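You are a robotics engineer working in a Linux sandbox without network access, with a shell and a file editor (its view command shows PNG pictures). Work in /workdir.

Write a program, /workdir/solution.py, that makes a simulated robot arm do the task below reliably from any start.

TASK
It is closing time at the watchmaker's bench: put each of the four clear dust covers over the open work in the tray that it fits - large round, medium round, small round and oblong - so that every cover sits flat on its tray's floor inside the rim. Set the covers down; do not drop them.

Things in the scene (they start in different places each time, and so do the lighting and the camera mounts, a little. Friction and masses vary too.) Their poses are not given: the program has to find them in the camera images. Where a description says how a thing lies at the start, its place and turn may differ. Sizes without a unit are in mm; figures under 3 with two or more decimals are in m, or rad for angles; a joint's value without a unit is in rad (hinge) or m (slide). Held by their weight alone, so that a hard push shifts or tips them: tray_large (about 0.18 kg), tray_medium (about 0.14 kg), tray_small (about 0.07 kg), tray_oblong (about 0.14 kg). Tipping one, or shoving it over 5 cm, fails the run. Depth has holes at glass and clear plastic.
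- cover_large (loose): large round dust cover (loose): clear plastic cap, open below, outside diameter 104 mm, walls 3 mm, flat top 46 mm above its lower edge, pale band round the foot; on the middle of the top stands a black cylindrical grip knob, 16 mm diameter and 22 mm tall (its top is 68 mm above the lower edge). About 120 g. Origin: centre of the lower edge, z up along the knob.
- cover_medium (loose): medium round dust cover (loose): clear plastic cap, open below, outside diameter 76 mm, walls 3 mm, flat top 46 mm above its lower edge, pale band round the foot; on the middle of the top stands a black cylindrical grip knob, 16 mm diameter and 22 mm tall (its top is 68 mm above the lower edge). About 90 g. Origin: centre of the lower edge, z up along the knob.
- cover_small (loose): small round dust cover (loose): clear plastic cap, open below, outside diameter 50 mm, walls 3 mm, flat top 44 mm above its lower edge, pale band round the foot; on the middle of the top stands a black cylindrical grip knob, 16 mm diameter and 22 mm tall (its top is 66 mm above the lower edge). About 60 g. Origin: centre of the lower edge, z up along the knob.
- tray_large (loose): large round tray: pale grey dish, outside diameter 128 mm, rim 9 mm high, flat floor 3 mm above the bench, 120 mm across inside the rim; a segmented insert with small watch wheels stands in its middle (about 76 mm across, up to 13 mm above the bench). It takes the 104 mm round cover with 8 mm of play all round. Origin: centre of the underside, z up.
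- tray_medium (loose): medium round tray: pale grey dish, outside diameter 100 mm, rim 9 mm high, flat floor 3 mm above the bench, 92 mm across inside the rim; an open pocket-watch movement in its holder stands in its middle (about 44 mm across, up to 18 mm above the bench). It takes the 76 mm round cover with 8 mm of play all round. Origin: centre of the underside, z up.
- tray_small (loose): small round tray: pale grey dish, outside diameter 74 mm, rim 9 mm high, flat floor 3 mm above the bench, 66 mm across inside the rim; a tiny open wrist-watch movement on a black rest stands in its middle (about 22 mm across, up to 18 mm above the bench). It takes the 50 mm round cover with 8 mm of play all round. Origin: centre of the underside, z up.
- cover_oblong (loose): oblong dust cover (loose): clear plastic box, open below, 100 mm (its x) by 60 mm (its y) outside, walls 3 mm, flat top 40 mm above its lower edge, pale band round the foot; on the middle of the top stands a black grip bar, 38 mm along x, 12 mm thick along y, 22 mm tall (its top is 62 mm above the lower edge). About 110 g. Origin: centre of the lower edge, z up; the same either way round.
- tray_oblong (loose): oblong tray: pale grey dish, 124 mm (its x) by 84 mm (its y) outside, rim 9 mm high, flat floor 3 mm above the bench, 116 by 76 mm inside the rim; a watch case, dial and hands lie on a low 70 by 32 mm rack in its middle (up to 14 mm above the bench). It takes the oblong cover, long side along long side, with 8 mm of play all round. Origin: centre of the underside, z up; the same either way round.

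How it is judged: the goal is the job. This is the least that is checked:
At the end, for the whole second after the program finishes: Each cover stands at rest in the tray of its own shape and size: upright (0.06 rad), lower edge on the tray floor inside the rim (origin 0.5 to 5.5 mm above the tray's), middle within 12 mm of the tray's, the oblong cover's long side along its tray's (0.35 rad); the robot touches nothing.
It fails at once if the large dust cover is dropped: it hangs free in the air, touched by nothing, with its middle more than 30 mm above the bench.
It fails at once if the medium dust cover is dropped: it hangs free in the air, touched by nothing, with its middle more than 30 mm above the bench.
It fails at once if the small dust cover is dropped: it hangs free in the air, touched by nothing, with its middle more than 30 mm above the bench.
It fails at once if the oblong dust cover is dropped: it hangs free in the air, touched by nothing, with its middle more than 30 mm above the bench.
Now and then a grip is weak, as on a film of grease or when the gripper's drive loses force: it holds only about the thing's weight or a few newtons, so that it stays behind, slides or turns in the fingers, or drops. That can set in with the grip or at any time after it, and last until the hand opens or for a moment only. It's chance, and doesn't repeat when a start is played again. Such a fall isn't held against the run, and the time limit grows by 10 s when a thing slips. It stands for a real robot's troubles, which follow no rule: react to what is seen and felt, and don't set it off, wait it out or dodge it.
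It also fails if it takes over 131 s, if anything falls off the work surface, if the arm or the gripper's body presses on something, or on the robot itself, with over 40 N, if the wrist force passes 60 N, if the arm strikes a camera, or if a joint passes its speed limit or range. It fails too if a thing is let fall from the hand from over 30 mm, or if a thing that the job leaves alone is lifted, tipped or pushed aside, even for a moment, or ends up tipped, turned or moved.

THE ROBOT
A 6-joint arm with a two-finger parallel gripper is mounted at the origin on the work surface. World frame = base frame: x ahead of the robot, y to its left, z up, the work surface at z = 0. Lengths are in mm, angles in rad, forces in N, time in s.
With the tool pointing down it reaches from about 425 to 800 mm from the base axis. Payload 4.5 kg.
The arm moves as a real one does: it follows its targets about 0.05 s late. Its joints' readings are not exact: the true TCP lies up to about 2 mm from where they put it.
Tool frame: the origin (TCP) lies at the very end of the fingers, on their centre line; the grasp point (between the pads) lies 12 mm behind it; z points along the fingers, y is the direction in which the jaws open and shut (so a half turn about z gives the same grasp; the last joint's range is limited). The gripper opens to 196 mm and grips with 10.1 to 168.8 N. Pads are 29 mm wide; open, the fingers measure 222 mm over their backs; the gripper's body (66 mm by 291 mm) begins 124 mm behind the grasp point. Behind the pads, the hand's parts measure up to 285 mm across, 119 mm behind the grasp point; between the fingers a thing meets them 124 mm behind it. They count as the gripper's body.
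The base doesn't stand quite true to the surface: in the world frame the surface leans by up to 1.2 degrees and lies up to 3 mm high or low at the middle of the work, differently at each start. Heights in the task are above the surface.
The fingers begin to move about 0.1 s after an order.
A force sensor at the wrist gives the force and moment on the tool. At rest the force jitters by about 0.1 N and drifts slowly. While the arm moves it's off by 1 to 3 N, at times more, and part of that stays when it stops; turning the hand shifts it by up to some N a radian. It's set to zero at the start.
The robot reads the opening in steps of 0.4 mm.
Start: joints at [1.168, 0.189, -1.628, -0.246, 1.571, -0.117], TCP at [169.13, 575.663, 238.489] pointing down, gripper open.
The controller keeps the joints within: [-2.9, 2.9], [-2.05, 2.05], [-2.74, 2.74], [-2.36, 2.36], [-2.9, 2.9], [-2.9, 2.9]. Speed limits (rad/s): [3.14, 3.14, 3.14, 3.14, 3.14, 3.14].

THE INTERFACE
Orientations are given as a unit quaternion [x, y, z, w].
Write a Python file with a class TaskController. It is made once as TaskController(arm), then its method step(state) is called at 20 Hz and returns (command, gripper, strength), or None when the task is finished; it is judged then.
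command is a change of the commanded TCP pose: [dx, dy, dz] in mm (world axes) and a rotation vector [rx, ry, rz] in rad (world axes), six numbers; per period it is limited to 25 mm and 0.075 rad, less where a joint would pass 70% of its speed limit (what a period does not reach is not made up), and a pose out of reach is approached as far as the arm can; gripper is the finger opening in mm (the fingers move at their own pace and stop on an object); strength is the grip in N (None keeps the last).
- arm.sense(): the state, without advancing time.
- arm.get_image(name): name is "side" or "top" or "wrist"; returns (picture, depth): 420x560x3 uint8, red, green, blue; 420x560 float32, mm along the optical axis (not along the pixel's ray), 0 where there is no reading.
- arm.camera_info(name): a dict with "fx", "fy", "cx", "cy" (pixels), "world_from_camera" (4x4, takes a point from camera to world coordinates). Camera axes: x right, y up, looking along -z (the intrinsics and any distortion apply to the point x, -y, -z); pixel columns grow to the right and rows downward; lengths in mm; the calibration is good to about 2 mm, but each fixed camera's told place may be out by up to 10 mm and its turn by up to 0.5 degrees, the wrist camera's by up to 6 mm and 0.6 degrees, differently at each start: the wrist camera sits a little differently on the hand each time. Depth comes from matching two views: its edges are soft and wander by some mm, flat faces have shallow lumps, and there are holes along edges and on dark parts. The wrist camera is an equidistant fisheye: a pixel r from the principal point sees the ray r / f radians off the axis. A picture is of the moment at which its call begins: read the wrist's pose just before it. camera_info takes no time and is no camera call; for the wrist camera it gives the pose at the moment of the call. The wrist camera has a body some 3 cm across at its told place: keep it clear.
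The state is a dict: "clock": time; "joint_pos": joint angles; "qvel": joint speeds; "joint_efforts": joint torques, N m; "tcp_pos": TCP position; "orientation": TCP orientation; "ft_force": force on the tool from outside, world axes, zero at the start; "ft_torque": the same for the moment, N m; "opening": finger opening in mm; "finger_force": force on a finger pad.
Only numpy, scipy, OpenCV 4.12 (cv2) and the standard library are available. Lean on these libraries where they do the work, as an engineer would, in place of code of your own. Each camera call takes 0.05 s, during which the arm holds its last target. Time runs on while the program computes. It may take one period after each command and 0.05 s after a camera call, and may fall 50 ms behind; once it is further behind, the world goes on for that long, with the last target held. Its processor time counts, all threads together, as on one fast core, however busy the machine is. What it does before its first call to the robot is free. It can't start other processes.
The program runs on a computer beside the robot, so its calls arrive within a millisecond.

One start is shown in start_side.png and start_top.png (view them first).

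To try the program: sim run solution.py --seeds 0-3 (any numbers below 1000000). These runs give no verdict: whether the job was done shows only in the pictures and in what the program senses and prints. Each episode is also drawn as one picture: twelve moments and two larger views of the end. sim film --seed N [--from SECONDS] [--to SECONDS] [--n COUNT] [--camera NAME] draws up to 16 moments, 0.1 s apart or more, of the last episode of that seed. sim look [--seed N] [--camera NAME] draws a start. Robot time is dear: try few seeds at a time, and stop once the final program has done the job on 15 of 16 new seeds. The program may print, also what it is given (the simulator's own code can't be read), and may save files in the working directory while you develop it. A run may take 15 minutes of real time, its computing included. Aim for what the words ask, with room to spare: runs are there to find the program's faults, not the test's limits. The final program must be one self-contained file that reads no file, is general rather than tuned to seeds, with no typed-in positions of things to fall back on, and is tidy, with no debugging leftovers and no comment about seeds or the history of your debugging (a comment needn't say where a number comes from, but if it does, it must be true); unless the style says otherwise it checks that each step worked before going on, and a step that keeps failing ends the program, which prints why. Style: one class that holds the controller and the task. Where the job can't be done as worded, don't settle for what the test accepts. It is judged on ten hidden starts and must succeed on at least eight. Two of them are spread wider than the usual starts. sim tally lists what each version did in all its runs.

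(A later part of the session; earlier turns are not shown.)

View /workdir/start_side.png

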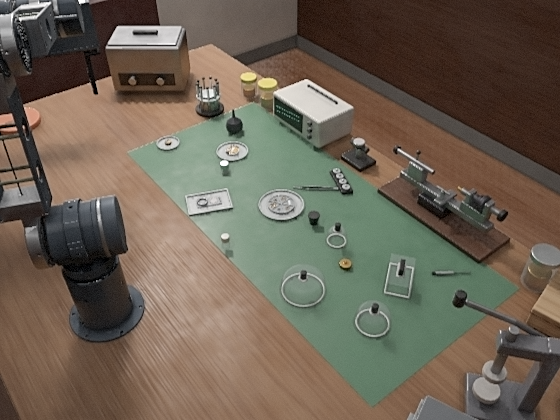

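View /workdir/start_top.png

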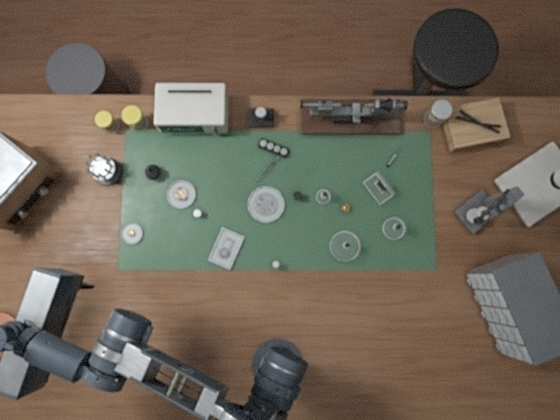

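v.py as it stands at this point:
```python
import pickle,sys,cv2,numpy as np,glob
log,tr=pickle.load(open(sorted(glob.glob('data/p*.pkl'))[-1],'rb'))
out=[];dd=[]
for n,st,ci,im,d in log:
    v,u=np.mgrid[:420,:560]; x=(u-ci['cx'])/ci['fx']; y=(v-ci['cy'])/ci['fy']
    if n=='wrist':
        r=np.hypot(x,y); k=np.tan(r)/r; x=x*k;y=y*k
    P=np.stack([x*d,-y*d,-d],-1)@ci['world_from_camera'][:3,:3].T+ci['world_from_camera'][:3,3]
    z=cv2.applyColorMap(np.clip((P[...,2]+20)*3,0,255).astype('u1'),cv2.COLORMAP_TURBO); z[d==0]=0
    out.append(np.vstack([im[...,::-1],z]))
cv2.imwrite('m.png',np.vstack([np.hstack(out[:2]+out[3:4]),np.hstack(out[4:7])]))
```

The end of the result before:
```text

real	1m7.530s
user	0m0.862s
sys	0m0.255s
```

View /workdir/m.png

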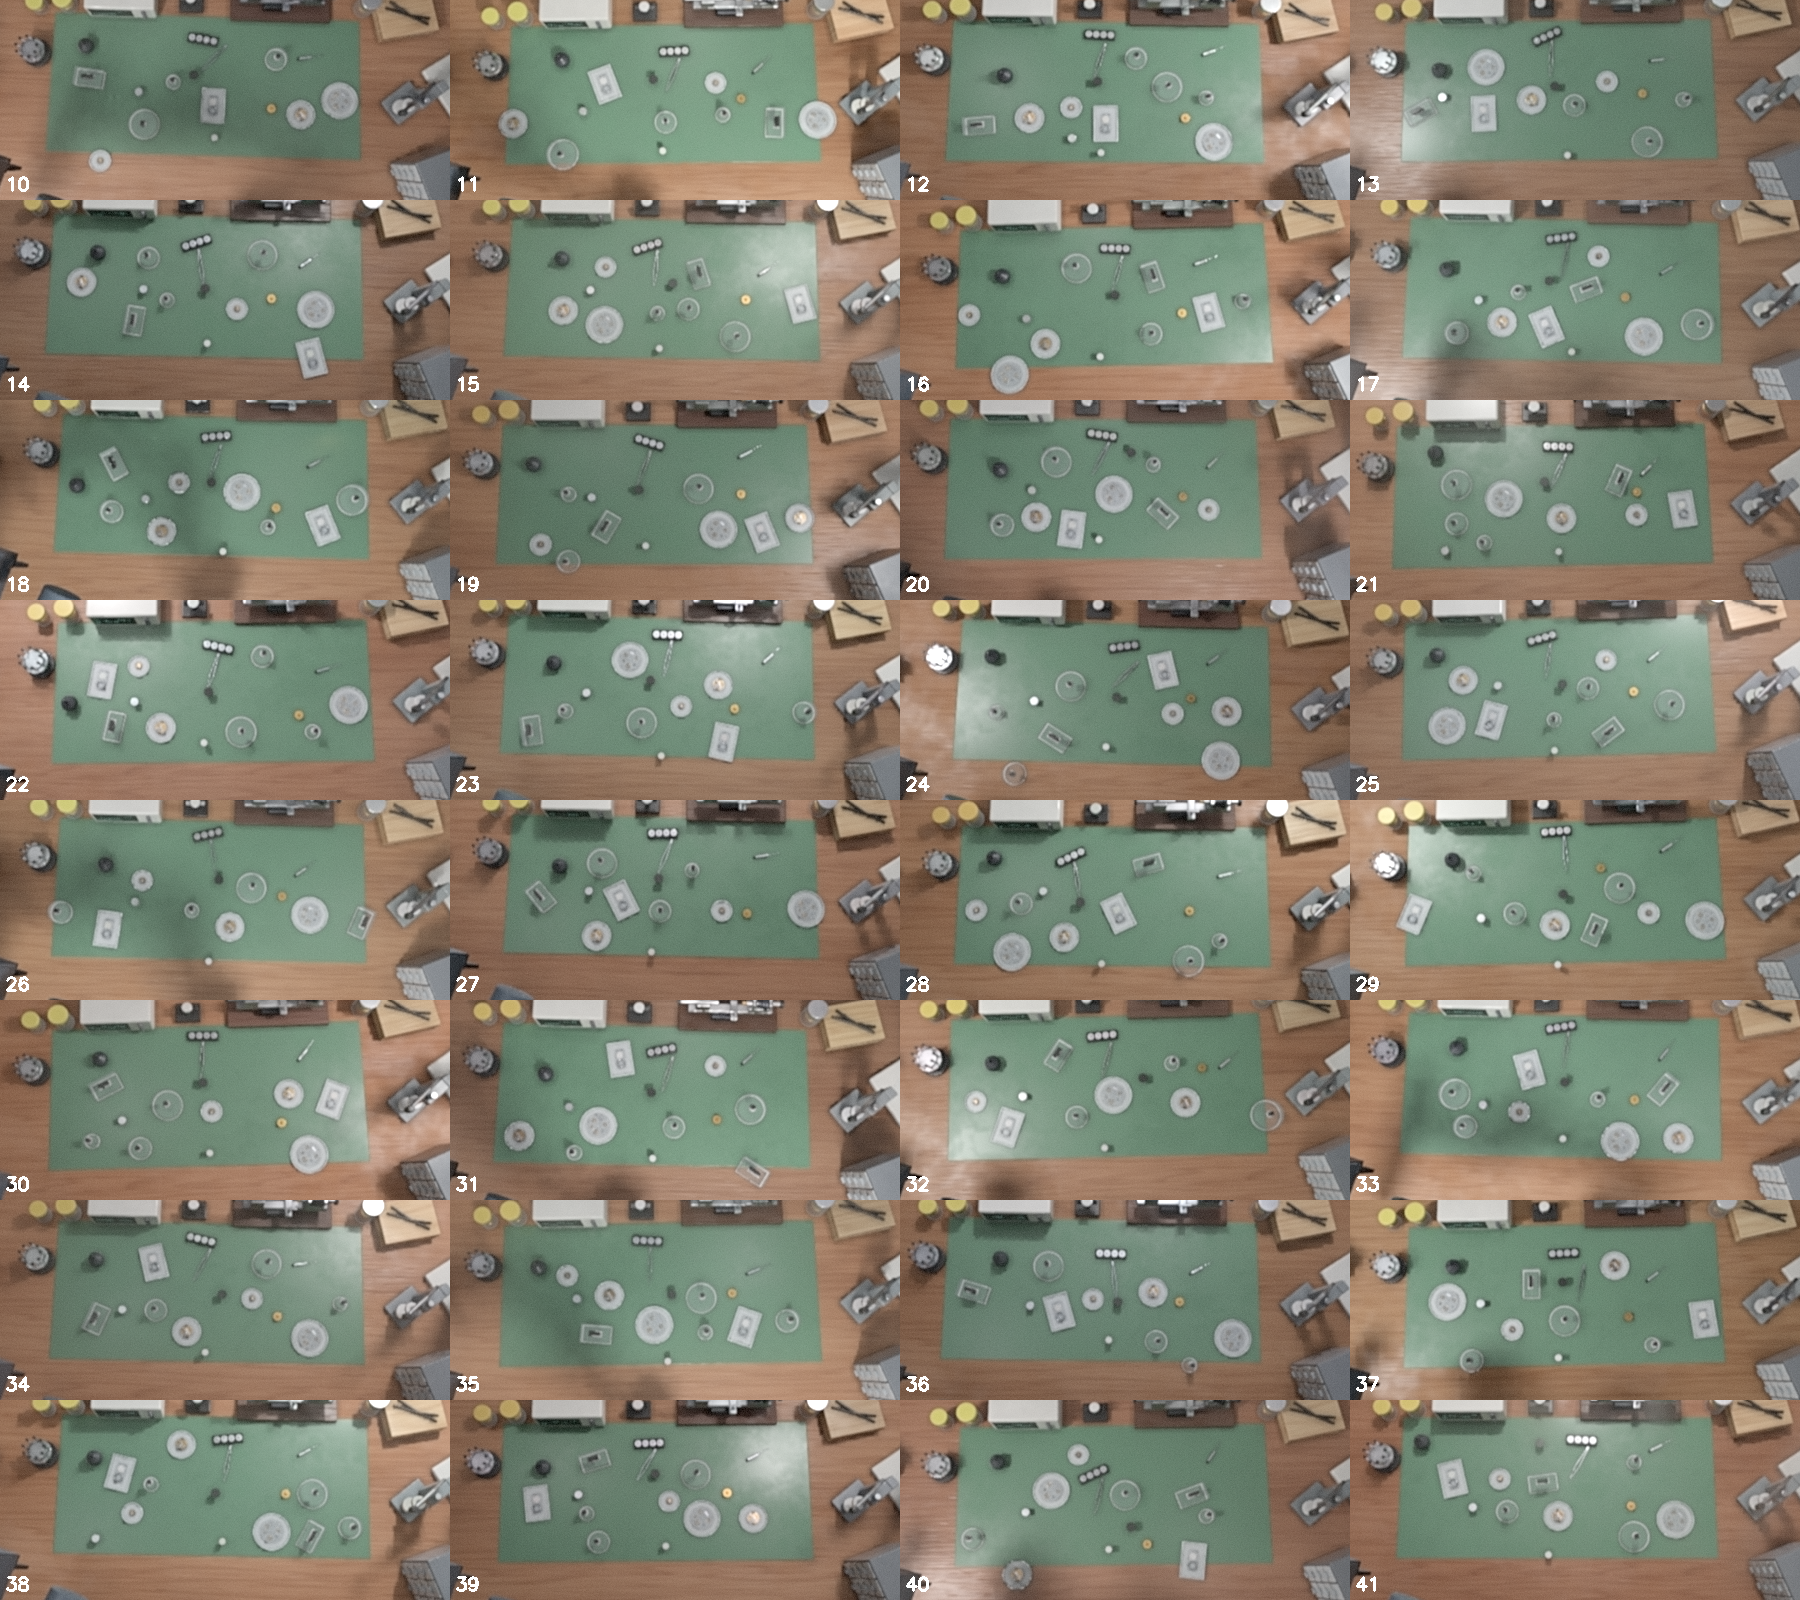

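```bash
cd /workdir; cat > solution.py <<'E'
"""Put four clear dust covers on their trays.

The wrist camera sweeps the bench twice, facing opposite ways. A cover shows in
its depth as a hole with a knob in it, a tray as a raised rim. The two sweeps
and one touch of the bench also calibrate the camera mount and the bench plane.
Each cover is then gripped by its knob, measured in the hand, lowered until it
is felt to land, and inspected. One that slips is found and picked up again.

Lengths are in mm. Frames are 4x4 matrices in the bench frame (z = 0 on the
surface) unless named otherwise. A hand "pose" is [x, y, z, turn, lean, roll],
turn being the heading of the tool's x axis away from the radial direction.
"""
from itertools import product
from types import SimpleNamespace

import cv2
import numpy as np
from scipy import ndimage
from scipy.optimize import least_squares
from scipy.spatial import cKDTree
from scipy.spatial.transform import Rotation

# Per cover: half length and half width, height of the flat top, the knob's size along x and y.
COVERS = {
    "large": SimpleNamespace(half=(52, 52), round=True, top=46, knob=(16, 16)),
    "medium": SimpleNamespace(half=(38, 38), round=True, top=46, knob=(16, 16)),
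    "small": SimpleNamespace(half=(25, 25), round=True, top=44, knob=(16, 16)),
    "oblong": SimpleNamespace(half=(50, 30), round=False, top=40, knob=(38, 12)),
}
KNOB_HEIGHT = 22
RIM_OFFSET = 10             # from a seated cover's wall to the middle of the rim
RIM_HEIGHT = 9
TRAY_FLOOR = 3

PERIOD = 0.05
TIME_LIMIT = 131
REACH = (425, 800)
MAX_TURN = 2.6
WRIST_LENGTH = 320          # from the fingertips to the wrist's centre
PAD_HALF_WIDTH = 14.5
TOOL_DOWN = np.diag([1.0, -1.0, -1.0, 1.0])
# Boxes round the hand in the tool frame (centre, half size): fingers, body, camera, wrist.
# All but the fingers are 20 mm oversize, as only the coarse fixed cameras see tall things.
HAND_BOXES = np.array([
    [[0, 0, -68], [15, 40, 68]],
    [[0, 0, -200], [53, 166, 89]],
    [[79, 0, -245], [38, 38, 38]],
    [[0, 0, -330], [70, 70, 60]],
], float)
CLEARANCE = 20
IMAGE_ROWS = 280            # the wrist picture shows only the gripper below this row

SURVEY_RADIUS = 590
SURVEY_HEIGHT = 250
SURVEY_SECTOR = 1.0
HOVER_HEIGHT = 125
CARRY_MARGIN = 25           # under the cover: more than its knob can slide in the fingers
TIP_GAP = 4                 # between the fingertips and a gripped cover's top
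GRIP_FORCE = 30
JAW_PLAY = 26
TOUCH_FORCE = 3.5
TOUCH_SPEED = 10
BUMP_FORCE = 22
MAX_ATTEMPTS = 5


class TaskController:
    def __init__(self, arm):
        cv2.setNumThreads(1)
        self.rim_kernels = self.make_rim_kernels()
        self.arm = arm
        self.state = arm.sense()
        self.lens = arm.camera_info("wrist")
        self.rays = self.pixel_rays(self.lens, (IMAGE_ROWS, 560), fisheye=True)
        self.bench = np.eye(4)              # world from bench
        self.mount = np.eye(4)              # correction of the wrist camera's told pose
        self.commanded = self.tool_in_world()
        self.pose = self.to_pose(self.commanded)
        self.opening = 0
        self.held_width = None              # the jaws' opening on a knob that is being carried
        self.covers, self.trays = {}, {}
        self.scenery = np.empty((0, 3))
        self.job = self.run()

    def step(self, state):
        self.state = state
        try:
            return next(self.job, None)
        except RuntimeError as reason:
            self.report(f"giving up: {reason}")
            return None

    def report(self, text):
        print(f"[{self.state['clock']:5.1f} s] {text}")

    # ------------------------------------------------------------------ task

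    def run(self):
        yield from self.survey()
        attempts = dict.fromkeys(COVERS, 0)
        while todo := [name for name in COVERS if not self.is_seated(name)]:
            name = min(todo, key=lambda n: np.linalg.norm(self.covers[n][:2, 3] - self.pose[:2]))
            attempts[name] += 1
            if attempts[name] > MAX_ATTEMPTS:
                raise RuntimeError(f"the {name} cover is not seated after {MAX_ATTEMPTS} attempts")
            trouble = yield from self.transfer(name)
            if trouble:
                self.report(f"{name} cover: {trouble}")
            yield from self.let_go()
            yield from self.inspect(name)
            self.report(f"{name} cover is {'seated' if self.is_seated(name) else 'not seated'}")
        self.report("all four covers are on their trays")

    def survey(self):
        """Find all covers, trays and obstacles; calibrate the camera and the bench plane."""
        tall = self.tall_scenery()
        self.scenery = tall
        views = []
        bearings = np.linspace(SURVEY_SECTOR, -SURVEY_SECTOR, 7)
        for turn, sweep in ((np.pi / 2, bearings), (-np.pi / 2, bearings[::-1])):
            for bearing in sweep:
                bearing -= 0.11 * np.sign(turn)     # the camera sits ahead of the fingers
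                xy = SURVEY_RADIUS * np.array([np.cos(bearing), np.sin(bearing)])
                yield from self.must_move([*xy, SURVEY_HEIGHT, turn, 0, 0])
                view = yield from self.look()
                view.found = self.find_trays(view) + self.find_covers(view)
                views.append(view)
        sightings = self.match_sightings(views)
        self.calibrate(views, sightings)
        self.map_bench(views, sightings, tall)
        touch = yield from self.touch_bench()
        self.calibrate(views, sightings, touch)
        self.map_bench(views, sightings, tall)
        self.pose = self.to_pose(np.linalg.inv(self.bench) @ self.commanded)

    def touch_bench(self):
        """Feel for the surface at a bare spot and return that point in the world frame."""
        bearings = np.arctan2(self.pose[1], self.pose[0]) * np.linspace(0.4, 0.9, 12)
        spots = np.array([[r * np.cos(a), r * np.sin(a)] for r, a in product(range(460, 660, 20), bearings)])
        room = cKDTree(self.obstacles()[:, :2]).query(spots)[0]
        spot = spots[np.argmax(np.minimum(room, 70) - 0.02 * np.linalg.norm(spots - self.pose[:2], axis=1))]
        yield from self.must_move([*spot, HOVER_HEIGHT, self.pose[3], 0, 0])
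        yield from self.must_move(self.at_height(self.pose, 13))
        if not (yield from self.lower_until_touch(26)):
            raise RuntimeError("the bench is not where the camera sees it")
        touch = self.state["tcp_pos"].copy()
        yield from self.must_move(self.at_height(self.pose, HOVER_HEIGHT))
        return touch

    def transfer(self, name):
        """Take a cover to its tray and land it there. Returns what went wrong, if anything."""
        plan = self.plan_transfer(name)
        self.opening = plan.width + JAW_PLAY
        yield from self.travel(self.at_height(plan.pick, max(HOVER_HEIGHT, plan.pick[2] + 50)))
        if not (yield from self.move(plan.pick, speed=250, force_limit=10)):
            return "the fingers met something on the way down"
        if not (yield from self.grip(plan.width)):
            return "the fingers did not close on the knob"

        bulge, height = self.plan_route(self.pose, plan.place, name)
        if not (yield from self.move(self.at_height(self.pose, height))):
            return "slipped or caught while being lifted"
        in_hand = yield from self.measure_in_hand(name, plan.in_hand)
        if not (yield from self.move(self.at_height(plan.place, height), bulge)):
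            return "slipped or caught while being carried"
        in_hand = yield from self.measure_in_hand(name, plan.in_hand)

        place = self.to_pose(plan.seat @ np.linalg.inv(in_hand))
        if not (yield from self.move(self.at_height(place, place[2] + 10), force_limit=8)):
            return "slipped or caught above its tray"
        if not (yield from self.lower_until_touch(22)):
            return "slipped, or was not felt to land"
        self.note("landed", name, self.current_tool()[2, 3] - place[2])
        return None

    def grip(self, width):
        """Close on a knob; true if the jaws stop at its width."""
        yield from self.settle()
        self.opening = 0
        for _ in range(40):
            yield from self.wait(1)
            if self.state["finger_force"] > 0.6 * GRIP_FORCE or self.state["opening"] < width - 4:
                break
        yield from self.wait(3)
        if abs(self.state["opening"] - width) > 4:
            return False
        self.held_width = self.state["opening"]
        return True

    def has_slipped_out(self):
        return self.held_width is not None and self.state["opening"] < self.held_width - 3

    def let_go(self):
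        self.opening = (self.held_width or self.state["opening"]) + JAW_PLAY
        self.held_width = None
        for _ in range(30):
            yield from self.wait(1)
            if self.state["opening"] > self.opening - 8:
                break
        else:
            raise RuntimeError("the gripper does not open")
        yield from self.must_move(self.at_height(self.pose, max(HOVER_HEIGHT, self.pose[2])))

    def inspect(self, name):
        """Find a cover again where the hand left or lost it, and update what lies round it."""
        spot = self.pose[:2].copy()
        for height in (HOVER_HEIGHT, 200, 280):
            yield from self.travel(self.plan_vantage(spot, height))
            view = yield from self.look()
            seen = self.find_covers(view, standing=False)
            for sighting in seen:
                self.covers[sighting.name] = sighting.frame
                self.note("seen", sighting.name, self.frame_vector(np.linalg.inv(self.trays[sighting.name]) @ sighting.frame), sighting.score)
            if any(sighting.name == name for sighting in seen):
                return
        raise RuntimeError(f"the {name} cover cannot be found")

    def is_seated(self, name):
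        offset = np.linalg.inv(self.trays[name]) @ self.covers[name]
        skew = 0 if COVERS[name].round else abs(offset[1, 0])
        return (np.hypot(*offset[:2, 3]) < 6.5 and abs(offset[2, 3] - TRAY_FLOOR) < 2.5
                and offset[2, 2] > np.cos(0.08) and skew < 0.1)

    def note(self, *a):
        pass

    # -------------------------------------------------------------- planning

    def plan_transfer(self, name):
        """Choose the grip and the hand's turn at both ends; lean the hand only to clear things."""
        shape = COVERS[name]
        obstacles = self.obstacles(without=name)
        grip_yaws = np.arange(0, 2 * np.pi, np.pi / (8 if shape.round else 2))
        seat_yaws = grip_yaws if shape.round else (0, np.pi)
        best = None
        for lean in (0, 0.2, -0.2, 0.35, -0.35):
            tip = shape.top + TIP_GAP + PAD_HALF_WIDTH * abs(np.sin(lean))
            grip = self.frame([-8 * np.sin(lean), 0, tip], [0, lean, 0]) @ TOOL_DOWN
            place_costs = {}
            for grip_yaw in grip_yaws:
                hold = self.frame(yaw=grip_yaw) @ grip
                pick = self.to_pose(self.covers[name] @ hold)
                by_the_ends = not shape.round and abs(np.sin(grip_yaw)) > 0.5
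                pick_cost = self.approach_cost(pick, obstacles) + abs(pick[3] - self.pose[3]) + 8 * by_the_ends
                for seat_yaw in seat_yaws:
                    seat = self.trays[name] @ self.frame([0, 0, TRAY_FLOOR], yaw=seat_yaw)
                    key = round((seat_yaw + grip_yaw) * 8 / np.pi) % 16
                    if key not in place_costs:
                        place = self.to_pose(seat @ hold)
                        place_costs[key] = place, self.approach_cost(place, obstacles)
                    place, place_cost = place_costs[key]
                    cost = pick_cost + place_cost + abs(place[3] - pick[3]) + 40 * abs(lean)
                    if best is None or cost < best.cost:
                        best = SimpleNamespace(cost=cost, pick=pick, place=place, seat=seat,
                                               in_hand=np.linalg.inv(hold), width=shape.knob[not by_the_ends])
            if best.cost < 8:
                break
        self.note("plan", name, best.cost, best.pick, best.place)
        if best.cost > 200:
            raise RuntimeError(f"no room for the hand at the {name} cover or its tray")
        return best

    def approach_cost(self, pose, obstacles):
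        poses = np.array([pose, self.at_height(pose, HOVER_HEIGHT)])
        return self.hazard(poses, obstacles) + 0.6 * abs(pose[3])

    def plan_vantage(self, spot, height):
        """A clear pose, near the present turn, that has the camera above a spot."""
        obstacles = self.obstacles()
        options = []
        for turn, rise in product(self.pose[3] + np.arange(-6, 7) * 0.5, (0, 70)):
            heading = np.arctan2(spot[1], spot[0]) + turn
            xy = spot - 70 * np.array([np.cos(heading), np.sin(heading)])
            pose = self.to_pose(self.frame([*xy, height + rise], yaw=heading) @ TOOL_DOWN)
            options.append((abs(pose[3] - self.pose[3]) + rise / 50, pose))
        return self.cheapest(options, lambda pose: self.hazard(pose[None], obstacles))

    def plan_route(self, start, goal, load=None):
        """Sideways bulge and height of a clear path. A cover goes low and over bare bench if it can."""
        obstacles = self.obstacles(without=load)
        low = obstacles[obstacles[:, 2] < 120]
        options = []
        for bulge in (0, -30, 30, -60, 60, -100, 100, -150, 150):
            path = self.path(start, goal, np.linspace(0, 1, 40), bulge)
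            height, cost = max(start[2], goal[2]), abs(bulge) / 100
            if load:
                radius = np.hypot(*COVERS[load].half) if not COVERS[load].round else COVERS[load].half[0]
                distance = cKDTree(path[:, :2]).query(low[:, :2], distance_upper_bound=radius + 15)[0]
                below = low[np.isfinite(distance), 2]
                height = max(start[2] + 20, goal[2] + CARRY_MARGIN + below.max(initial=18))
                cost += height / 10 + below.sum() / 500
            options += [(cost + rise / 10, (bulge, height + rise)) for rise in (0, 80)]
        samples = np.linspace(0, 1, 16)
        return self.cheapest(options, lambda route: self.hazard(self.path(
            self.at_height(start, route[1]), self.at_height(goal, route[1]), samples, route[0]), obstacles))

    @staticmethod
    def cheapest(options, extra_cost):
        """The best of (cost, option) pairs, working out the extra cost only where it can matter."""
        best_cost, best = np.inf, None
        for cost, option in sorted(options, key=lambda pair: pair[0]):
            if cost >= best_cost:
                break
            cost += extra_cost(option)
            if cost < best_cost:
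                best_cost, best = cost, option
        return best

    def hazard(self, poses, obstacles):
        """Cost of coming close to obstacles or leaving the arm's range; zero if the poses are clear."""
        frames = self.to_frame(poses)
        obstacles = obstacles[obstacles[:, 2] > poses[:, 2].min() - CLEARANCE]
        gap = CLEARANCE
        for frame in frames:
            near = obstacles[np.abs(obstacles[:, :2] - frame[:2, 3]).max(1) < 260]
            local = (near - frame[:3, 3]) @ frame[:3, :3]
            outside = (np.abs(local[:, None] - HAND_BOXES[:, 0]) - HAND_BOXES[:, 1]).max(2)
            gap = outside.min(initial=gap)
        radii = np.hypot(*(frames[:, :2, 3] - WRIST_LENGTH * frames[:, :2, 2]).T)
        overreach = max(0, REACH[0] - radii.min(), radii.max() - REACH[1])
        return 5 * (CLEARANCE - gap) + 2 * overreach + 1000 * (np.abs(poses[:, 3]).max() > MAX_TURN)

    def obstacles(self, without=None):
        """The scenery's points, and the covers where they now stand."""
        points = [self.scenery]
        for name, frame in self.covers.items():
            if name != without:
                shape = COVERS[name]
                body = np.vstack([self.outline(shape, 0, shape.top, 32), [0, 0, shape.top + KNOB_HEIGHT]])
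                points.append(self.apply(frame, body))
        return np.vstack(points)

    # ---------------------------------------------------------------- motion

    def command(self, pose):
        """The order that moves the commanded pose to the given one."""
        self.pose = np.array(pose, float)
        target = self.bench @ self.to_frame(self.pose)
        shift = target[:3, 3] - self.commanded[:3, 3]
        turn = Rotation.from_matrix(target[:3, :3] @ self.commanded[:3, :3].T).as_rotvec()
        self.commanded = target
        return np.r_[shift, turn], self.opening, GRIP_FORCE

    def wait(self, periods):
        for _ in range(periods):
            yield self.command(self.pose)

    def settle(self):
        """Wait for rest, then make up anything that the controller's limits cut from the orders."""
        for _ in range(4):
            yield from self.wait(2)
            for _ in range(12):
                if np.abs(self.state["qvel"]).max() < 0.015:
                    break
                yield from self.wait(1)
            actual = self.tool_in_world()
            error = self.frame_vector(np.linalg.inv(actual) @ self.commanded)
            if np.linalg.norm(error[:3]) < 2.5 and np.linalg.norm(error[3:]) < 0.015:
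                return
            self.note("resync", error)
            goal, self.commanded = self.pose, actual
            self.pose = self.to_pose(self.current_tool())
            yield from self.move(goal)
        raise RuntimeError("the arm does not reach its target")

    def move(self, goal, bulge=0, speed=450, force_limit=BUMP_FORCE):
        """Move smoothly; stop and return False on a bump or if the cover leaves the fingers."""
        start, goal = self.pose, np.array(goal, float)
        speed, acceleration = (min(speed, 320), 700) if self.held_width else (speed, 2000)
        probe = self.to_frame(self.path(start, goal, np.linspace(0, 1, 21), bulge))
        length = 20 * np.linalg.norm(np.diff(probe[:, :3, 3], axis=0), axis=1).max()
        turns = Rotation.from_matrix(probe[:, :3, :3])
        angle = max(20 * (turns[1:] * turns[:-1].inv()).magnitude().max(), abs(goal[3] - start[3]))
        if length < 0.2 and angle < 0.002:
            return True
        duration = max(1.5 * length / speed, np.sqrt(6 * length / acceleration),
                       1.5 * angle / 1.4, np.sqrt(angle))
        t = np.linspace(0, 1, int(np.ceil(duration / PERIOD)) + 1)[1:]
        rest_force = self.state["ft_force"]
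        for pose in self.path(start, goal, t * t * (3 - 2 * t), bulge):
            yield self.command(pose)
            if self.has_slipped_out():
                return False
            if np.linalg.norm(self.state["ft_force"] - rest_force) > force_limit:
                self.note("bump", self.state["ft_force"] - rest_force)
                yield self.command(self.to_pose(self.current_tool()))
                return False
        return True

    def must_move(self, goal, bulge=0):
        if not (yield from self.move(goal, bulge)):
            raise RuntimeError("the hand bumped into something")

    def travel(self, goal):
        """Move the empty hand along a clear route."""
        bulge, height = self.plan_route(self.pose, goal)
        if height > max(self.pose[2], goal[2]):
            yield from self.must_move(self.at_height(self.pose, height))
            yield from self.must_move(self.at_height(goal, height), bulge)
            bulge = 0
        yield from self.must_move(goal, bulge)

    def lower_until_touch(self, distance):
        """Creep down; true once the hand or its load is felt to stand on something."""
        yield from self.settle()
        rest_force = self.state["ft_force"][2]
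        for _ in range(int(distance / (TOUCH_SPEED * PERIOD))):
            yield self.command(self.at_height(self.pose, self.pose[2] - TOUCH_SPEED * PERIOD))
            if self.has_slipped_out():
                return False
            if self.state["ft_force"][2] - rest_force > TOUCH_FORCE:
                yield self.command(self.at_height(self.pose, self.pose[2] + TOUCH_SPEED * PERIOD))
                return True
        return False

    def path(self, start, goal, fractions, bulge):
        """Poses along a swing about the base, bulged outwards in the middle."""
        ends = [np.r_[np.hypot(p[0], p[1]), np.arctan2(p[1], p[0]), p[2:]] for p in (start, goal)]
        poses = ends[0] + np.outer(fractions, ends[1] - ends[0])
        radius, bearing = poses[:, 0] + bulge * np.sin(np.pi * fractions), poses[:, 1]
        return np.c_[radius * np.cos(bearing), radius * np.sin(bearing), poses[:, 2:]]

    # ------------------------------------------------------------ perception

    def tall_scenery(self):
        """Points of tall things from the fixed cameras, in the world frame, less the arm itself."""
        tool = self.state["tcp_pos"][:2]
        along = tool / np.linalg.norm(tool)
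        clouds = []
        for name in ("top", "side"):
            info = self.arm.camera_info(name)
            depth = self.arm.get_image(name)[1]
            rays = self.pixel_rays(info, depth.shape)
            points = self.apply(info["world_from_camera"], rays[depth > 0] * depth[depth > 0, None])
            points = points[(points[:, 2] > 110) & (points[:, 2] < 600) & (np.hypot(*points[:, :2].T) < 1100)]
            ahead, aside = points[:, :2] @ along, points[:, :2] @ [along[1], -along[0]]
            clouds.append(points[(aside > 230) | (ahead > np.linalg.norm(tool) + 130)])
        return self.thin_out(np.vstack(clouds), 15, 5)

    def look(self, level=True):
        """A wrist depth picture taken at rest; levelled on the bench that it shows, if asked."""
        yield from self.settle()
        self.state = self.arm.sense()
        told = self.arm.camera_info("wrist")["world_from_camera"]
        depth = self.arm.get_image("wrist")[1][:IMAGE_ROWS]
        return self.make_view(told, depth, self.current_tool(), level)

    def make_view(self, told, depth, tool, level):
        camera = np.linalg.inv(self.bench) @ told @ self.mount
        cloud = self.rays * depth[..., None]
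        valid = depth > 0
        in_tool = self.apply(np.linalg.inv(tool) @ camera, cloud)
        hand = valid & (in_tool[..., 2] < 10)
        blocked = cv2.dilate(hand.astype(np.uint8), np.ones((11, 11), np.uint8)) > 0
        if level:
            camera = self.level(camera, cloud[::3, ::3][(valid & ~blocked)[::3, ::3]])
        return SimpleNamespace(told=told, camera=camera, tool=tool, points=self.apply(camera, cloud),
                               valid=valid, blocked=blocked)

    def level(self, camera, cloud):
        """Tilt and raise a camera frame so that the bench in its cloud lies at z = 0."""
        points = self.apply(camera, cloud) - [*camera[:2, 3], 0]
        terms = np.c_[points[:, :2], np.ones(len(points))]
        flat = np.abs(points[:, 2]) < 25
        if flat.sum() < 500:
            raise RuntimeError("the wrist camera does not see the bench")
        for band in (8, 4, 2.5, 2, 2, 2):
            plane = np.linalg.lstsq(terms[flat], points[flat, 2], rcond=None)[0]
            flat = np.abs(points[:, 2] - terms @ plane) < band
        levelled = self.frame(camera[:3, 3] - [0, 0, plane[2]], [-plane[1], plane[0], 0])
        levelled[:3, :3] = levelled[:3, :3] @ camera[:3, :3]
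        return levelled

    def make_rim_kernels(self):
        """Ridge filters, on a 2 mm grid, for each tray's rim at each distinct yaw."""
        grid = np.dstack(np.mgrid[-42:43, -42:43]) * 2.0
        kernels = []
        for name, shape in COVERS.items():
            for yaw in [0] if shape.round else np.arange(0, np.pi, np.pi / 24):
                distance = np.abs(self.wall_distance(shape, grid, [0, 0, yaw]) - RIM_OFFSET)
                ridge, flanks = distance < 2.2, (distance > 6) & (distance < 10)
                kernels.append((name, yaw, (ridge / ridge.sum() - flanks / flanks.sum()).astype(np.float32)))
        return kernels

    def find_trays(self, view):
        """Match the rim filters on a height map of the view, then fit the best match of each tray."""
        usable = view.valid & ~view.blocked
        corner = view.camera[:2, 3] - 360
        grid = np.dstack([*np.mgrid[:360, :360] * 2.0 + corner[:, None, None], np.full((360, 360), RIM_HEIGHT)])
        pixels = self.project(view, grid).astype(np.float32)
        height = np.where(usable, np.clip(view.points[..., 2], 0, 8), 0).astype(np.float32)
        height_map = cv2.remap(height, pixels, None, cv2.INTER_LINEAR)
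        matches = {}
        for name, yaw, kernel in self.rim_kernels:
            _, response, _, (column, row) = cv2.minMaxLoc(cv2.filter2D(height_map, -1, kernel))
            if response > matches.get(name, (2.5,))[0]:
                matches[name] = response, [*grid[row, column, :2], yaw]
        fits = [self.fit_tray(view, name, guess) for name, (_, guess) in matches.items()]
        return [fit for fit in fits if fit and fit.score > 0.85]

    def fit_tray(self, view, name, guess):
        """Fit a tray's rim near a guessed (x, y, yaw). The score is the share of the rim found."""
        shape = COVERS[name]
        height = view.points[..., 2]
        raised = view.points[view.valid & ~view.blocked & (height > 5.5) & (height < 12), :2]
        place = np.array(guess, float)
        for window in (8, 4.5):
            rim = raised[np.abs(self.wall_distance(shape, raised, place) - RIM_OFFSET) < window]
            if len(rim) < 60:
                return None
            place = least_squares(
                lambda p: np.r_[self.wall_distance(shape, rim, p) - RIM_OFFSET, p[2] - guess[2]],
                place, loss="soft_l1", f_scale=2, x_scale=[1, 1, 0.02], ftol=1e-4).x
        frame = self.frame([*place[:2], 0], yaw=place[2])
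        tree = cKDTree(raised)
        on_rim, on_floor = (tree.query(self.apply(frame, self.outline(shape, offset, 0))[:, :2])[0] < 2
                            for offset in (RIM_OFFSET, RIM_OFFSET - 9))
        return SimpleNamespace(kind="tray", name=name, frame=frame, score=np.mean(on_rim & ~on_floor))

    def add_holes(self, view):
        """Give a view the signed pixel distance to the edge of its depth holes, negative inside."""
        holes = cv2.morphologyEx((~view.valid).astype(np.uint8), cv2.MORPH_OPEN, np.ones((3, 3), np.uint8))
        holes = cv2.morphologyEx(holes, cv2.MORPH_CLOSE, np.ones((3, 3), np.uint8))
        view.hole_distance = (cv2.distanceTransform(1 - holes, cv2.DIST_L2, 5)
                              - cv2.distanceTransform(holes, cv2.DIST_L2, 5))

    def find_covers(self, view, standing=True):
        """Find knobs that stick out of depth holes and fit the cover whose outline suits each."""
        self.add_holes(view)
        height = view.points[..., 2]
        raised = view.valid & ~view.blocked & (height > 35) & (height < 140)
        labels, _ = ndimage.label(raised)
        found = {}
        for label, window in enumerate(ndimage.find_objects(labels), 1):
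            blob = labels[window] == label
            if not 80 < blob.sum() < 4000 or np.mean(view.hole_distance[window][blob] < 4) < 0.15:
                continue
            points = view.points[window][blob]
            top = points[points[:, 2] > np.percentile(points[:, 2], 95) - 5]
            knob = np.r_[top[:, :2].mean(0), np.percentile(top[:, 2], 60)]
            axis = np.linalg.eigh(np.cov(top[:, :2].T))[1][:, 1]
            guesses = {name: self.frame(knob - [0, 0, shape.top + KNOB_HEIGHT], yaw=np.arctan2(axis[1], axis[0]))
                       for name, shape in COVERS.items()}
            misfits = {name: np.abs(self.hole_misfit(view, self.apply(guess, self.silhouette(view, name, guess))))
                       for name, guess in guesses.items()}
            name = max(COVERS, key=lambda n: np.exp(-misfits[n] / 4).sum() / max(len(misfits[n]), 30))
            guess = guesses[name]
            if standing:
                guess[2, 3] = 0
            freedom = [50, 50, 0.05, 0.001, 0.001, 0.5] if standing else [50, 50, 50, 0.2, 0.2, 0.5]
            fit = self.fit_cover(view, name, guess, freedom, knob)
            self.note("fit", name, fit and (fit.score, fit.visible, fit.knob_error))
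            if fit and fit.score > 0.7 and fit.visible > 0.6 and fit.knob_error < 6:
                if name not in found or fit.score > found[name].score:
                    found[name] = fit
        return list(found.values())

    def silhouette(self, view, name, frame, with_hidden=False):
        """Those points of a cover's upper and lower edge that lie on its outline in a view."""
        shape = COVERS[name]
        edges = np.vstack([self.outline(shape, 0, 0), self.outline(shape, 0, shape.top)])
        pixels = self.project(view, self.apply(frame, edges)).astype(np.float32)
        hull = cv2.convexHull(pixels)
        keep = np.array([cv2.pointPolygonTest(hull, tuple(map(float, p)), True) < 0.7 for p in pixels])
        if not with_hidden:
            keep &= ndimage.map_coordinates(view.blocked.astype(np.uint8), pixels.T[::-1], order=0, cval=1) == 0
        return edges[keep]

    def hole_misfit(self, view, points):
        return ndimage.map_coordinates(view.hole_distance, self.project(view, points).T[::-1],
                                       order=1, mode="nearest")

    def fit_cover(self, view, name, guess, freedom, knob):
        """Fit a cover to the edge of its depth hole and the top of its knob.

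        freedom is how far the cover may be from the guess, along and about its own axes.
        The score is the share of the visible outline that lies on the hole's edge.
        """
        knob_top = np.array([0, 0, COVERS[name].top + KNOB_HEIGHT], float)

        def residuals(change, outline):
            frame = guess @ self.frame(change[:3], change[3:])
            misfit = self.hole_misfit(view, self.apply(frame, outline))
            soft = misfit / (1 + (misfit / 3) ** 2) ** 0.35
            return np.r_[0.4 * soft, (self.apply(frame, knob_top) - knob) * [0.8, 0.8, 1.5], change / freedom]

        change, frame = np.zeros(6), guess
        for _ in range(2):
            outline = self.silhouette(view, name, frame)
            if len(outline) < 12:
                return None
            change = least_squares(residuals, change, args=(outline,), method="lm", ftol=1e-3,
                                   x_scale=[1, 1, 1, 0.02, 0.02, 0.02]).x
            frame = guess @ self.frame(change[:3], change[3:])
        return SimpleNamespace(
            kind="cover", name=name, frame=frame,
            score=np.mean(np.abs(self.hole_misfit(view, self.apply(frame, outline))) < 3),
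            visible=len(outline) / len(self.silhouette(view, name, frame, with_hidden=True)),
            knob_error=np.linalg.norm(self.apply(frame, knob_top) - knob))

    def measure_in_hand(self, name, expected):
        view = yield from self.look(level=False)
        self.note("inhand", name, expected)
        return expected

    def match_sightings(self, views):
        """For each cover and tray, the (view, frame) pairs that agree on where it is."""
        sightings = {}
        for kind, name in product(("cover", "tray"), COVERS):
            seen = [(view, s) for view in views for s in view.found if (s.kind, s.name) == (kind, name)]
            if not seen:
                raise RuntimeError(f"the {name} {kind} was not found")
            places = np.array([s.frame[:2, 3] for _, s in seen])
            agree = np.linalg.norm(places[:, None] - places, axis=2) < 35
            group = agree[np.argmax(agree @ [s.score for _, s in seen])]
            sightings[kind, name] = [(view, s.frame) for (view, s), member in zip(seen, group) if member]
        return sightings

    def calibrate(self, views, sightings, touch=None):
        """Solve for the camera mount and the bench plane that make all views agree."""
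        patch = np.array([[200, 0, 0], [-100, 170, 0], [-100, -170, 0]])
        marks = [[(view.told, self.apply(np.linalg.inv(view.camera), frame[:3, 3])) for view, frame in group]
                 for group in sightings.values()]
        floors = [(view.told, self.apply(np.linalg.inv(view.camera), patch + [*view.camera[:2, 3], 0]))
                  for view in views]

        def unpack(p):
            return self.frame(p[:3], p[3:6]), self.frame([0, 0, p[6]], [p[7], p[8], 0])

        def residuals(p):
            mount, bench = unpack(p)
            to_bench = np.linalg.inv(bench)
            errors = [p[:6] / [4, 4, 4, 0.008, 0.008, 0.008]]
            errors += [self.apply(to_bench @ told @ mount, points)[:, 2] for told, points in floors]
            for group in marks:
                places = np.array([self.apply(to_bench @ told @ mount, point)[:2] for told, point in group])
                errors.append((places - places.mean(0)).ravel())
            if touch is not None:
                errors.append([3 * self.apply(to_bench, touch)[2]])
            return np.concatenate(errors)

        fit = least_squares(residuals, np.zeros(9), method="lm", x_scale=[1, 1, 1, .003, .003, .003, 1, .003, .003])
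        self.mount, self.bench = unpack(fit.x)
        self.note("calib", fit.x * [1, 1, 1, 57, 57, 57, 1, 57, 57], fit.fun[6:48].std(), fit.fun[48:].std(), np.abs(fit.fun[48:]).max())

    def map_bench(self, views, sightings, tall):
        """Place the covers, trays and scenery in the calibrated bench frame."""
        to_bench = np.linalg.inv(self.bench)
        for view in views:
            view.correction = to_bench @ view.told @ self.mount @ np.linalg.inv(view.camera)
        for (kind, name), group in sightings.items():
            frames = np.array([view.correction @ frame for view, frame in group])
            yaw = np.angle(np.sum((frames[:, 0, 0] + 1j * frames[:, 1, 0]) ** 2)) / 2
            things = self.covers if kind == "cover" else self.trays
            things[name] = self.frame([*frames[:, :2, 3].mean(0), 0], yaw=yaw)
            self.note(kind, name, len(group), things[name][:2, 3], frames[:, :2, 3].std(0), yaw)
        clouds = [self.apply(view.correction, view.points[view.valid & ~view.blocked & (view.points[..., 2] > 5)])
                  for view in views]
        points = self.thin_out(np.vstack(clouds), 10, 20)
        for name, frame in self.covers.items():
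            local = self.apply(np.linalg.inv(frame), points)
            points = points[self.wall_distance(COVERS[name], local[:, :2], [0, 0, 0]) > 6]
        self.scenery = np.vstack([points, self.apply(to_bench, tall)])

    # -------------------------------------------------------------- geometry

    def tool_in_world(self):
        return self.frame(self.state["tcp_pos"], Rotation.from_quat(self.state["orientation"]).as_rotvec())

    def current_tool(self):
        return np.linalg.inv(self.bench) @ self.tool_in_world()

    def project(self, view, points):
        """Pixels (column, row) of points in the wrist camera's fisheye picture."""
        local = self.apply(np.linalg.inv(view.camera), points) * [1, -1, -1]
        off_axis = np.hypot(local[..., 0], local[..., 1]) + 1e-9
        angles = local[..., :2] * (np.arctan2(off_axis, local[..., 2]) / off_axis)[..., None]
        return angles * [self.lens["fx"], self.lens["fy"]] + [self.lens["cx"], self.lens["cy"]]

    @staticmethod
    def pixel_rays(lens, size, fisheye=False):
        """Each pixel's ray in the camera frame, scaled to unit depth."""
        rows, columns = np.indices(size)
        x, y = (columns - lens["cx"]) / lens["fx"], (rows - lens["cy"]) / lens["fy"]
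        angle = np.hypot(x, y) + 1e-9
        stretch = np.tan(angle) / angle if fisheye else 1
        return np.dstack([x * stretch, -y * stretch, -np.ones(size)])

    @staticmethod
    def outline(shape, offset, height, count=64):
        """Points round a cover's wall, moved outwards by the offset."""
        angles = (np.arange(count) + 0.5) * 2 * np.pi / count
        unit = np.c_[np.cos(angles), np.sin(angles)]
        if not shape.round:
            unit /= np.abs(unit).max(1, keepdims=True)
        return np.c_[unit * np.add(shape.half, offset), np.full(count, height)]

    @staticmethod
    def wall_distance(shape, points, place):
        """How far plane points lie outside the wall of a cover standing at (x, y, yaw)."""
        cos, sin = np.cos(place[2]), np.sin(place[2])
        local = (points - place[:2]) @ np.array([[cos, -sin], [sin, cos]])
        if shape.round:
            return np.linalg.norm(local, axis=-1) - shape.half[0]
        return (np.abs(local) - shape.half).max(-1)

    @staticmethod
    def thin_out(points, cell, min_count):
        """The mean point of each well-filled voxel; stray depth readings drop out."""
        keys = (np.floor(points / cell).astype(np.int64) + 512) @ [1 << 20, 1 << 10, 1]
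        _, index, counts = np.unique(keys, return_inverse=True, return_counts=True)
        means = np.column_stack([np.bincount(index, axis) for axis in points.T]) / counts[:, None]
        return means[counts >= min_count]

    @staticmethod
    def frame(origin=(0, 0, 0), rotation=(0, 0, 0), yaw=0):
        frame = np.eye(4)
        frame[:3, :3] = cv2.Rodrigues(np.add(rotation, [0.0, 0.0, yaw]))[0]
        frame[:3, 3] = origin
        return frame

    @staticmethod
    def frame_vector(frame):
        return np.r_[frame[:3, 3], Rotation.from_matrix(frame[:3, :3]).as_rotvec()]

    @staticmethod
    def apply(frame, points):
        return points @ frame[:3, :3].T + frame[:3, 3]

    @staticmethod
    def to_frame(poses):
        """The tool frame of a pose, or of each of several."""
        angles = poses[..., 3:].copy()
        angles[..., 0] += np.arctan2(poses[..., 1], poses[..., 0])
        frames = np.zeros(poses.shape[:-1] + (4, 4))
        frames[..., :3, :3] = Rotation.from_euler("ZYX", angles).as_matrix()
        frames[..., :3, 3] = poses[..., :3]
        frames[..., 3, 3] = 1
        return frames @ TOOL_DOWN

    @staticmethod
    def to_pose(frame):
        heading, lean, roll = Rotation.from_matrix((frame @ TOOL_DOWN)[:3, :3]).as_euler("ZYX")
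        turn = (heading - np.arctan2(frame[1, 3], frame[0, 3]) + np.pi) % (2 * np.pi) - np.pi
        return np.r_[frame[:3, 3], turn, lean, roll]

    @staticmethod
    def at_height(pose, height):
        return np.r_[pose[:2], height, pose[3:]]
E
cat > devtail.py <<'E'

import pickle, time, os
np.set_printoptions(precision=2, suppress=True, linewidth=200)
Base = TaskController
class TaskController(Base):
    def __init__(s, arm):
        s.L = dict(views=[], tr=[], notes=[], img=[]); 
        class A:
            sense = staticmethod(arm.sense); camera_info = staticmethod(arm.camera_info)
            @staticmethod
            def get_image(n):
                ci = arm.camera_info(n); r = arm.get_image(n); s.L['img'].append((n, s.state, ci, r[0], r[1], s.bench, s.mount)); return r
        Base.__init__(s, A)
    def note(s, *a):
        s.L['notes'].append((s.state['clock'], len(s.L['img'])-1, a))
        if a[0] not in ('fit','inhand'): print('   %.1f' % s.state['clock'], *[np.round(x,2) if isinstance(x,float) else x for x in a])
    def step(s, st):
        try: r = Base.step(s, st)
        except Exception:
            import traceback; print(traceback.format_exc()); r = None
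        s.L['tr'].append((st, s.pose, s.opening, s.commanded, s.held_width))
        if r is None:
            s.L.update(scenery=s.scenery, covers=s.covers, trays=s.trays)
            f = 'data/r%d_%d.pkl' % (time.time(), os.getpid()%1000); pickle.dump(s.L, open(f, 'wb')); print(f)
        return r
E
cat > off1.py <<'E'
import pickle,glob,numpy as np,time
from solution import *
np.set_printoptions(precision=2, suppress=True, linewidth=200)
log,tr=pickle.load(open(sorted(glob.glob('data/p*.pkl'))[-1],'rb'))
class A:
    def sense(s): return log[0][1]
    def camera_info(s,n): return [l for l in log if l[0]==n][0][2]
    def get_image(s,n): return [l for l in log if l[0]==n][0][3:5]
c=TaskController(A()); c.note=lambda *a:print('  ',*a)
t=time.time();print(c.tall_scenery().shape,time.time()-t)
for n,st,ci,im,d in log[2:]:
    c.state=st;t=time.time();v=c.make_view(ci['world_from_camera'],d[:280],c.current_tool(),True);t1=time.time()
    f=c.find_trays(v);t2=time.time();f+=c.find_covers(v);print('t',t1-t,t2-t1,time.time()-t2)
    for s in f: print(s.kind,s.name,c.frame_vector(s.frame),s.score)
for s in tr[22:36]: print(s['clock'],s['tcp_pos'],abs(s['qvel']).max()*100,s['ft_force'],s['opening'])
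E
OMP_NUM_THREADS=1 python3 off1.py
```

```text
(975, 3) 0.050192832946777344
t 0.01953911781311035 0.12139511108398438 0.0034034252166748047
   fit oblong (np.float64(1.0), 1.0, np.float64(0.8859568790770702))
t 0.010052919387817383 0.12885189056396484 0.01301717758178711
cover oblong [522.11 352.34  -0.    -0.     0.     2.5 ] 1.0
   fit oblong (np.float64(1.0), 1.0, np.float64(1.0755713367047361))
t 0.009866952896118164 0.12954425811767578 0.014656305313110352
tray small [556.85  70.14   0.     0.     0.     0.  ] 0.96875
tray oblong [643.69 157.04   0.     0.     0.     2.64] 1.0
cover oblong [523.5  351.15  -0.    -0.     0.     2.5 ] 1.0
   fit large (np.float64(0.75), 1.0, np.float64(0.7871411186929551))
   fit small (np.float64(0.5921052631578947), 1.0, np.float64(0.7822647803731425))
   fit medium (np.float64(0.28846153846153844), 0.7027027027027027, np.float64(7.215638785104257))
t 0.0077741146087646484 0.12830042839050293 0.02699875831604004
tray oblong [644.37 156.12   0.     0.     0.     2.64] 1.0
cover large [ 618.59 -218.44   -0.01   -0.      0.      1.36] 0.75
   fit small (np.float64(1.0), 1.0, np.float64(0.8505168591838459))
   fit large (np.float64(1.0), 1.0, np.float64(1.0194548259017906))
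t 0.007729768753051758 0.12014889717102051 0.02469778060913086
cover small [ 582.53 -336.64   -0.01   -0.      0.      1.45] 1.0
cover large [ 618.38 -220.87   -0.01    0.     -0.      1.03] 1.0
   fit small (np.float64(0.72), 1.0, np.float64(1.1026203436350945))
   fit large (np.float64(0.6338028169014085), 0.9861111111111112, np.float64(1.5751850891603787))
t 0.008265256881713867 0.12278485298156738 0.02065277099609375
cover small [ 581.93 -338.32   -0.01    0.      0.     -2.37] 0.72
1.25 [390.72 401.22 201.19] 1.6845726345223122 [ 0.75 -0.19 -0.09] 60.102000000000004
1.3 [390.57 401.49 201.24] 0.7816081739795206 [ 0.74  0.17 -0.12] 60.102000000000004
1.35 [390.46 401.68 201.2 ] 0.4093890417562451 [ 0.67 -0.09 -0.31] 60.102000000000004
1.4 [390.37 401.81 201.08] 0.5434248072381992 [ 0.87 -0.29 -0.03] 60.102000000000004
1.45 [390.3  401.89 200.95] 0.5221301016633454 [ 0.89 -0.18 -0.42] 60.102000000000004
1.5 [390.26 401.95 200.82] 0.5462320686249266 [ 0.54 -0.44 -0.01] 60.102000000000004
1.6 [391.57 400.07 200.45] 31.701267808006666 [-5.53 10.49 -0.14] 60.102000000000004
1.65 [398.41 389.91 199.91] 52.27135713550041 [-0.12  2.91 -0.73] 60.102000000000004
1.7 [407.1  377.23 199.66] 55.476162727928035 [ 0.33  0.68 -0.44] 60.102000000000004
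1.75 [415.87 364.55 199.62] 55.38516428630498 [ 0.63 -0.56  1.29] 60.102000000000004
1.8 [424.51 352.04 199.64] 54.9997024384991 [ 1.17 -0.53 -0.38] 60.102000000000004
1.85 [433.08 339.6  199.65] 54.812139705755925 [ 1.91 -0.2  -0.6 ] 60.102000000000004
1.9 [441.61 327.19 199.66] 54.8876904918408 [1.31 0.01 0.15] 60.102000000000004
1.95 [450.13 314.81 199.66] 54.91853300230569 [ 0.76 -0.1   0.41] 60.102000000000004
```

```bash
cd /workdir; cat > off2.py <<'E'
exec(open('off1.py').read().split('t=time.time();print')[0])
c.note=lambda *a:0
fits=[];f0=c.fit_cover
def fc(*a):
    r=f0(*a);fits.append(r);return r
c.fit_cover=fc;out=[]
for n,st,ci,im,d in log[2:]:
    c.state=st;v=c.make_view(ci['world_from_camera'],d[:280],c.current_tool(),True);fits.clear();c.find_covers(v)
    for f in fits:
        px=c.project(v,c.apply(f.frame,c.silhouette(v,f.name,f.frame)));print(f.name,np.percentile(c.hole_misfit(v,c.apply(f.frame,c.silhouette(v,f.name,f.frame))),[10,50,90]))
        a=im[...,::-1].copy();a[d==0,0]=255
        a=cv2.resize(cv2.copyMakeBorder(a,70,70,70,70,0),None,fx=3,fy=3,interpolation=0)
        for p in px: cv2.circle(a,tuple(((p+70.5)*3).astype(int)),2,(0,0,255),-1)
        u,w=(px.mean(0)*3).astype(int);out.append(a[w:w+420,u:u+420])
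out+=[out[0]*0]*3
cv2.imwrite('m.png',np.vstack([np.hstack(out[:4]),np.hstack(out[4:8])]))
E
python3 off2.py
```

View /workdir/m.png

```text
oblong [-1.03  0.11  1.22]
oblong [-0.85  0.09  1.38]
large [-0.15  2.29  3.52]
small [0.83 2.68 4.62]
medium [-8.05 -2.23  7.27]
small [-0.06  1.75  2.45]
large [0.02 1.45 2.43]
small [-0.03  2.04  3.88]
large [0.04 2.63 3.87]
```

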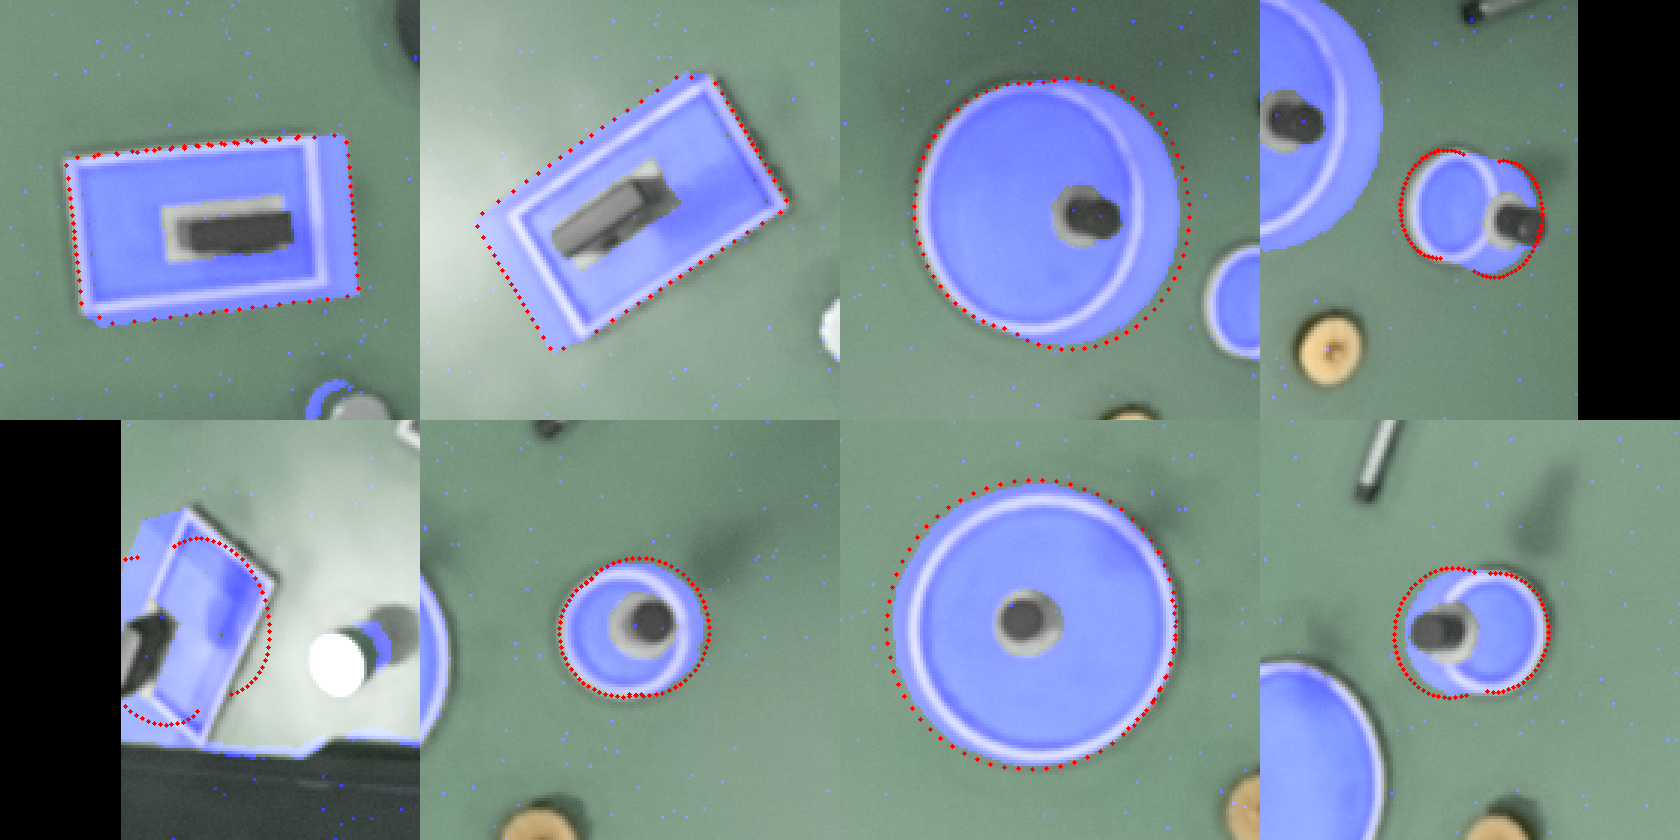

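```bash
cd /workdir; python3 - <<'E'
s=open('solution.py').read()
s=s.replace('''        edges = np.vstack([self.outline(shape, 0, 0), self.outline(shape, 0, shape.top)])
''','''        profile = ROUND_PROFILE if shape.round else BOX_PROFILE
        edges = np.vstack([self.outline(shape, offset, share * shape.top, 48) for offset, share in profile])
''').replace('''KNOB_HEIGHT = 22
''','''# A cover's side as depth holes show it: (offset from its nominal wall, share of its height).
ROUND_PROFILE = ((-1, 0), (-1, 0.8), (-4, 1))
BOX_PROFILE = ((0, 0), (0, 1))
KNOB_HEIGHT = 22
''').replace("Those points of a cover's upper and lower edge that","Those points of a cover's edges that")
open('solution.py','w').write(s)
E
cat > off3.py <<'E'
exec(open('off1.py').read().split('t=time.time();print')[0])
import solution
c.note=lambda *a:0
V=[]
for n,st,ci,im,d in log[2:]:
    c.state=st;V.append(c.make_view(ci['world_from_camera'],d[:280],c.current_tool(),True))
res=[]
for a,b,sh,o in product((0,-.7,-1.4),(-.5,-1.2),(.7,.8,.9),(-3,-5,-8)):
    solution.ROUND_PROFILE=((a,0),(b,sh),(o,1));e=[]
    for v in V:
        for f in c.find_covers(v):
            if f.name!='oblong': e.append(np.abs(c.hole_misfit(v,c.apply(f.frame,c.silhouette(v,f.name,f.frame)))).clip(0,3).mean())
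    res.append((np.mean(e),len(e),a,b,sh,o))
for r in sorted(res)[:8]:print(r)
E
OMP_NUM_THREADS=1 python3 off3.py
```

```text
(np.float32(0.79100466), 5, -0.7, -0.5, 0.8, -8)
(np.float32(0.919558), 6, -1.4, -0.5, 0.8, -5)
(np.float32(0.95384073), 5, 0, -0.5, 0.8, -5)
(np.float32(0.9686711), 6, -1.4, -0.5, 0.8, -8)
(np.float32(0.9725854), 5, -0.7, -1.2, 0.9, -5)
(np.float32(0.9864758), 5, 0, -0.5, 0.8, -8)
(np.float32(0.98694485), 5, -1.4, -0.5, 0.9, -5)
(np.float32(1.0003573), 6, -0.7, -0.5, 0.8, -5)
```

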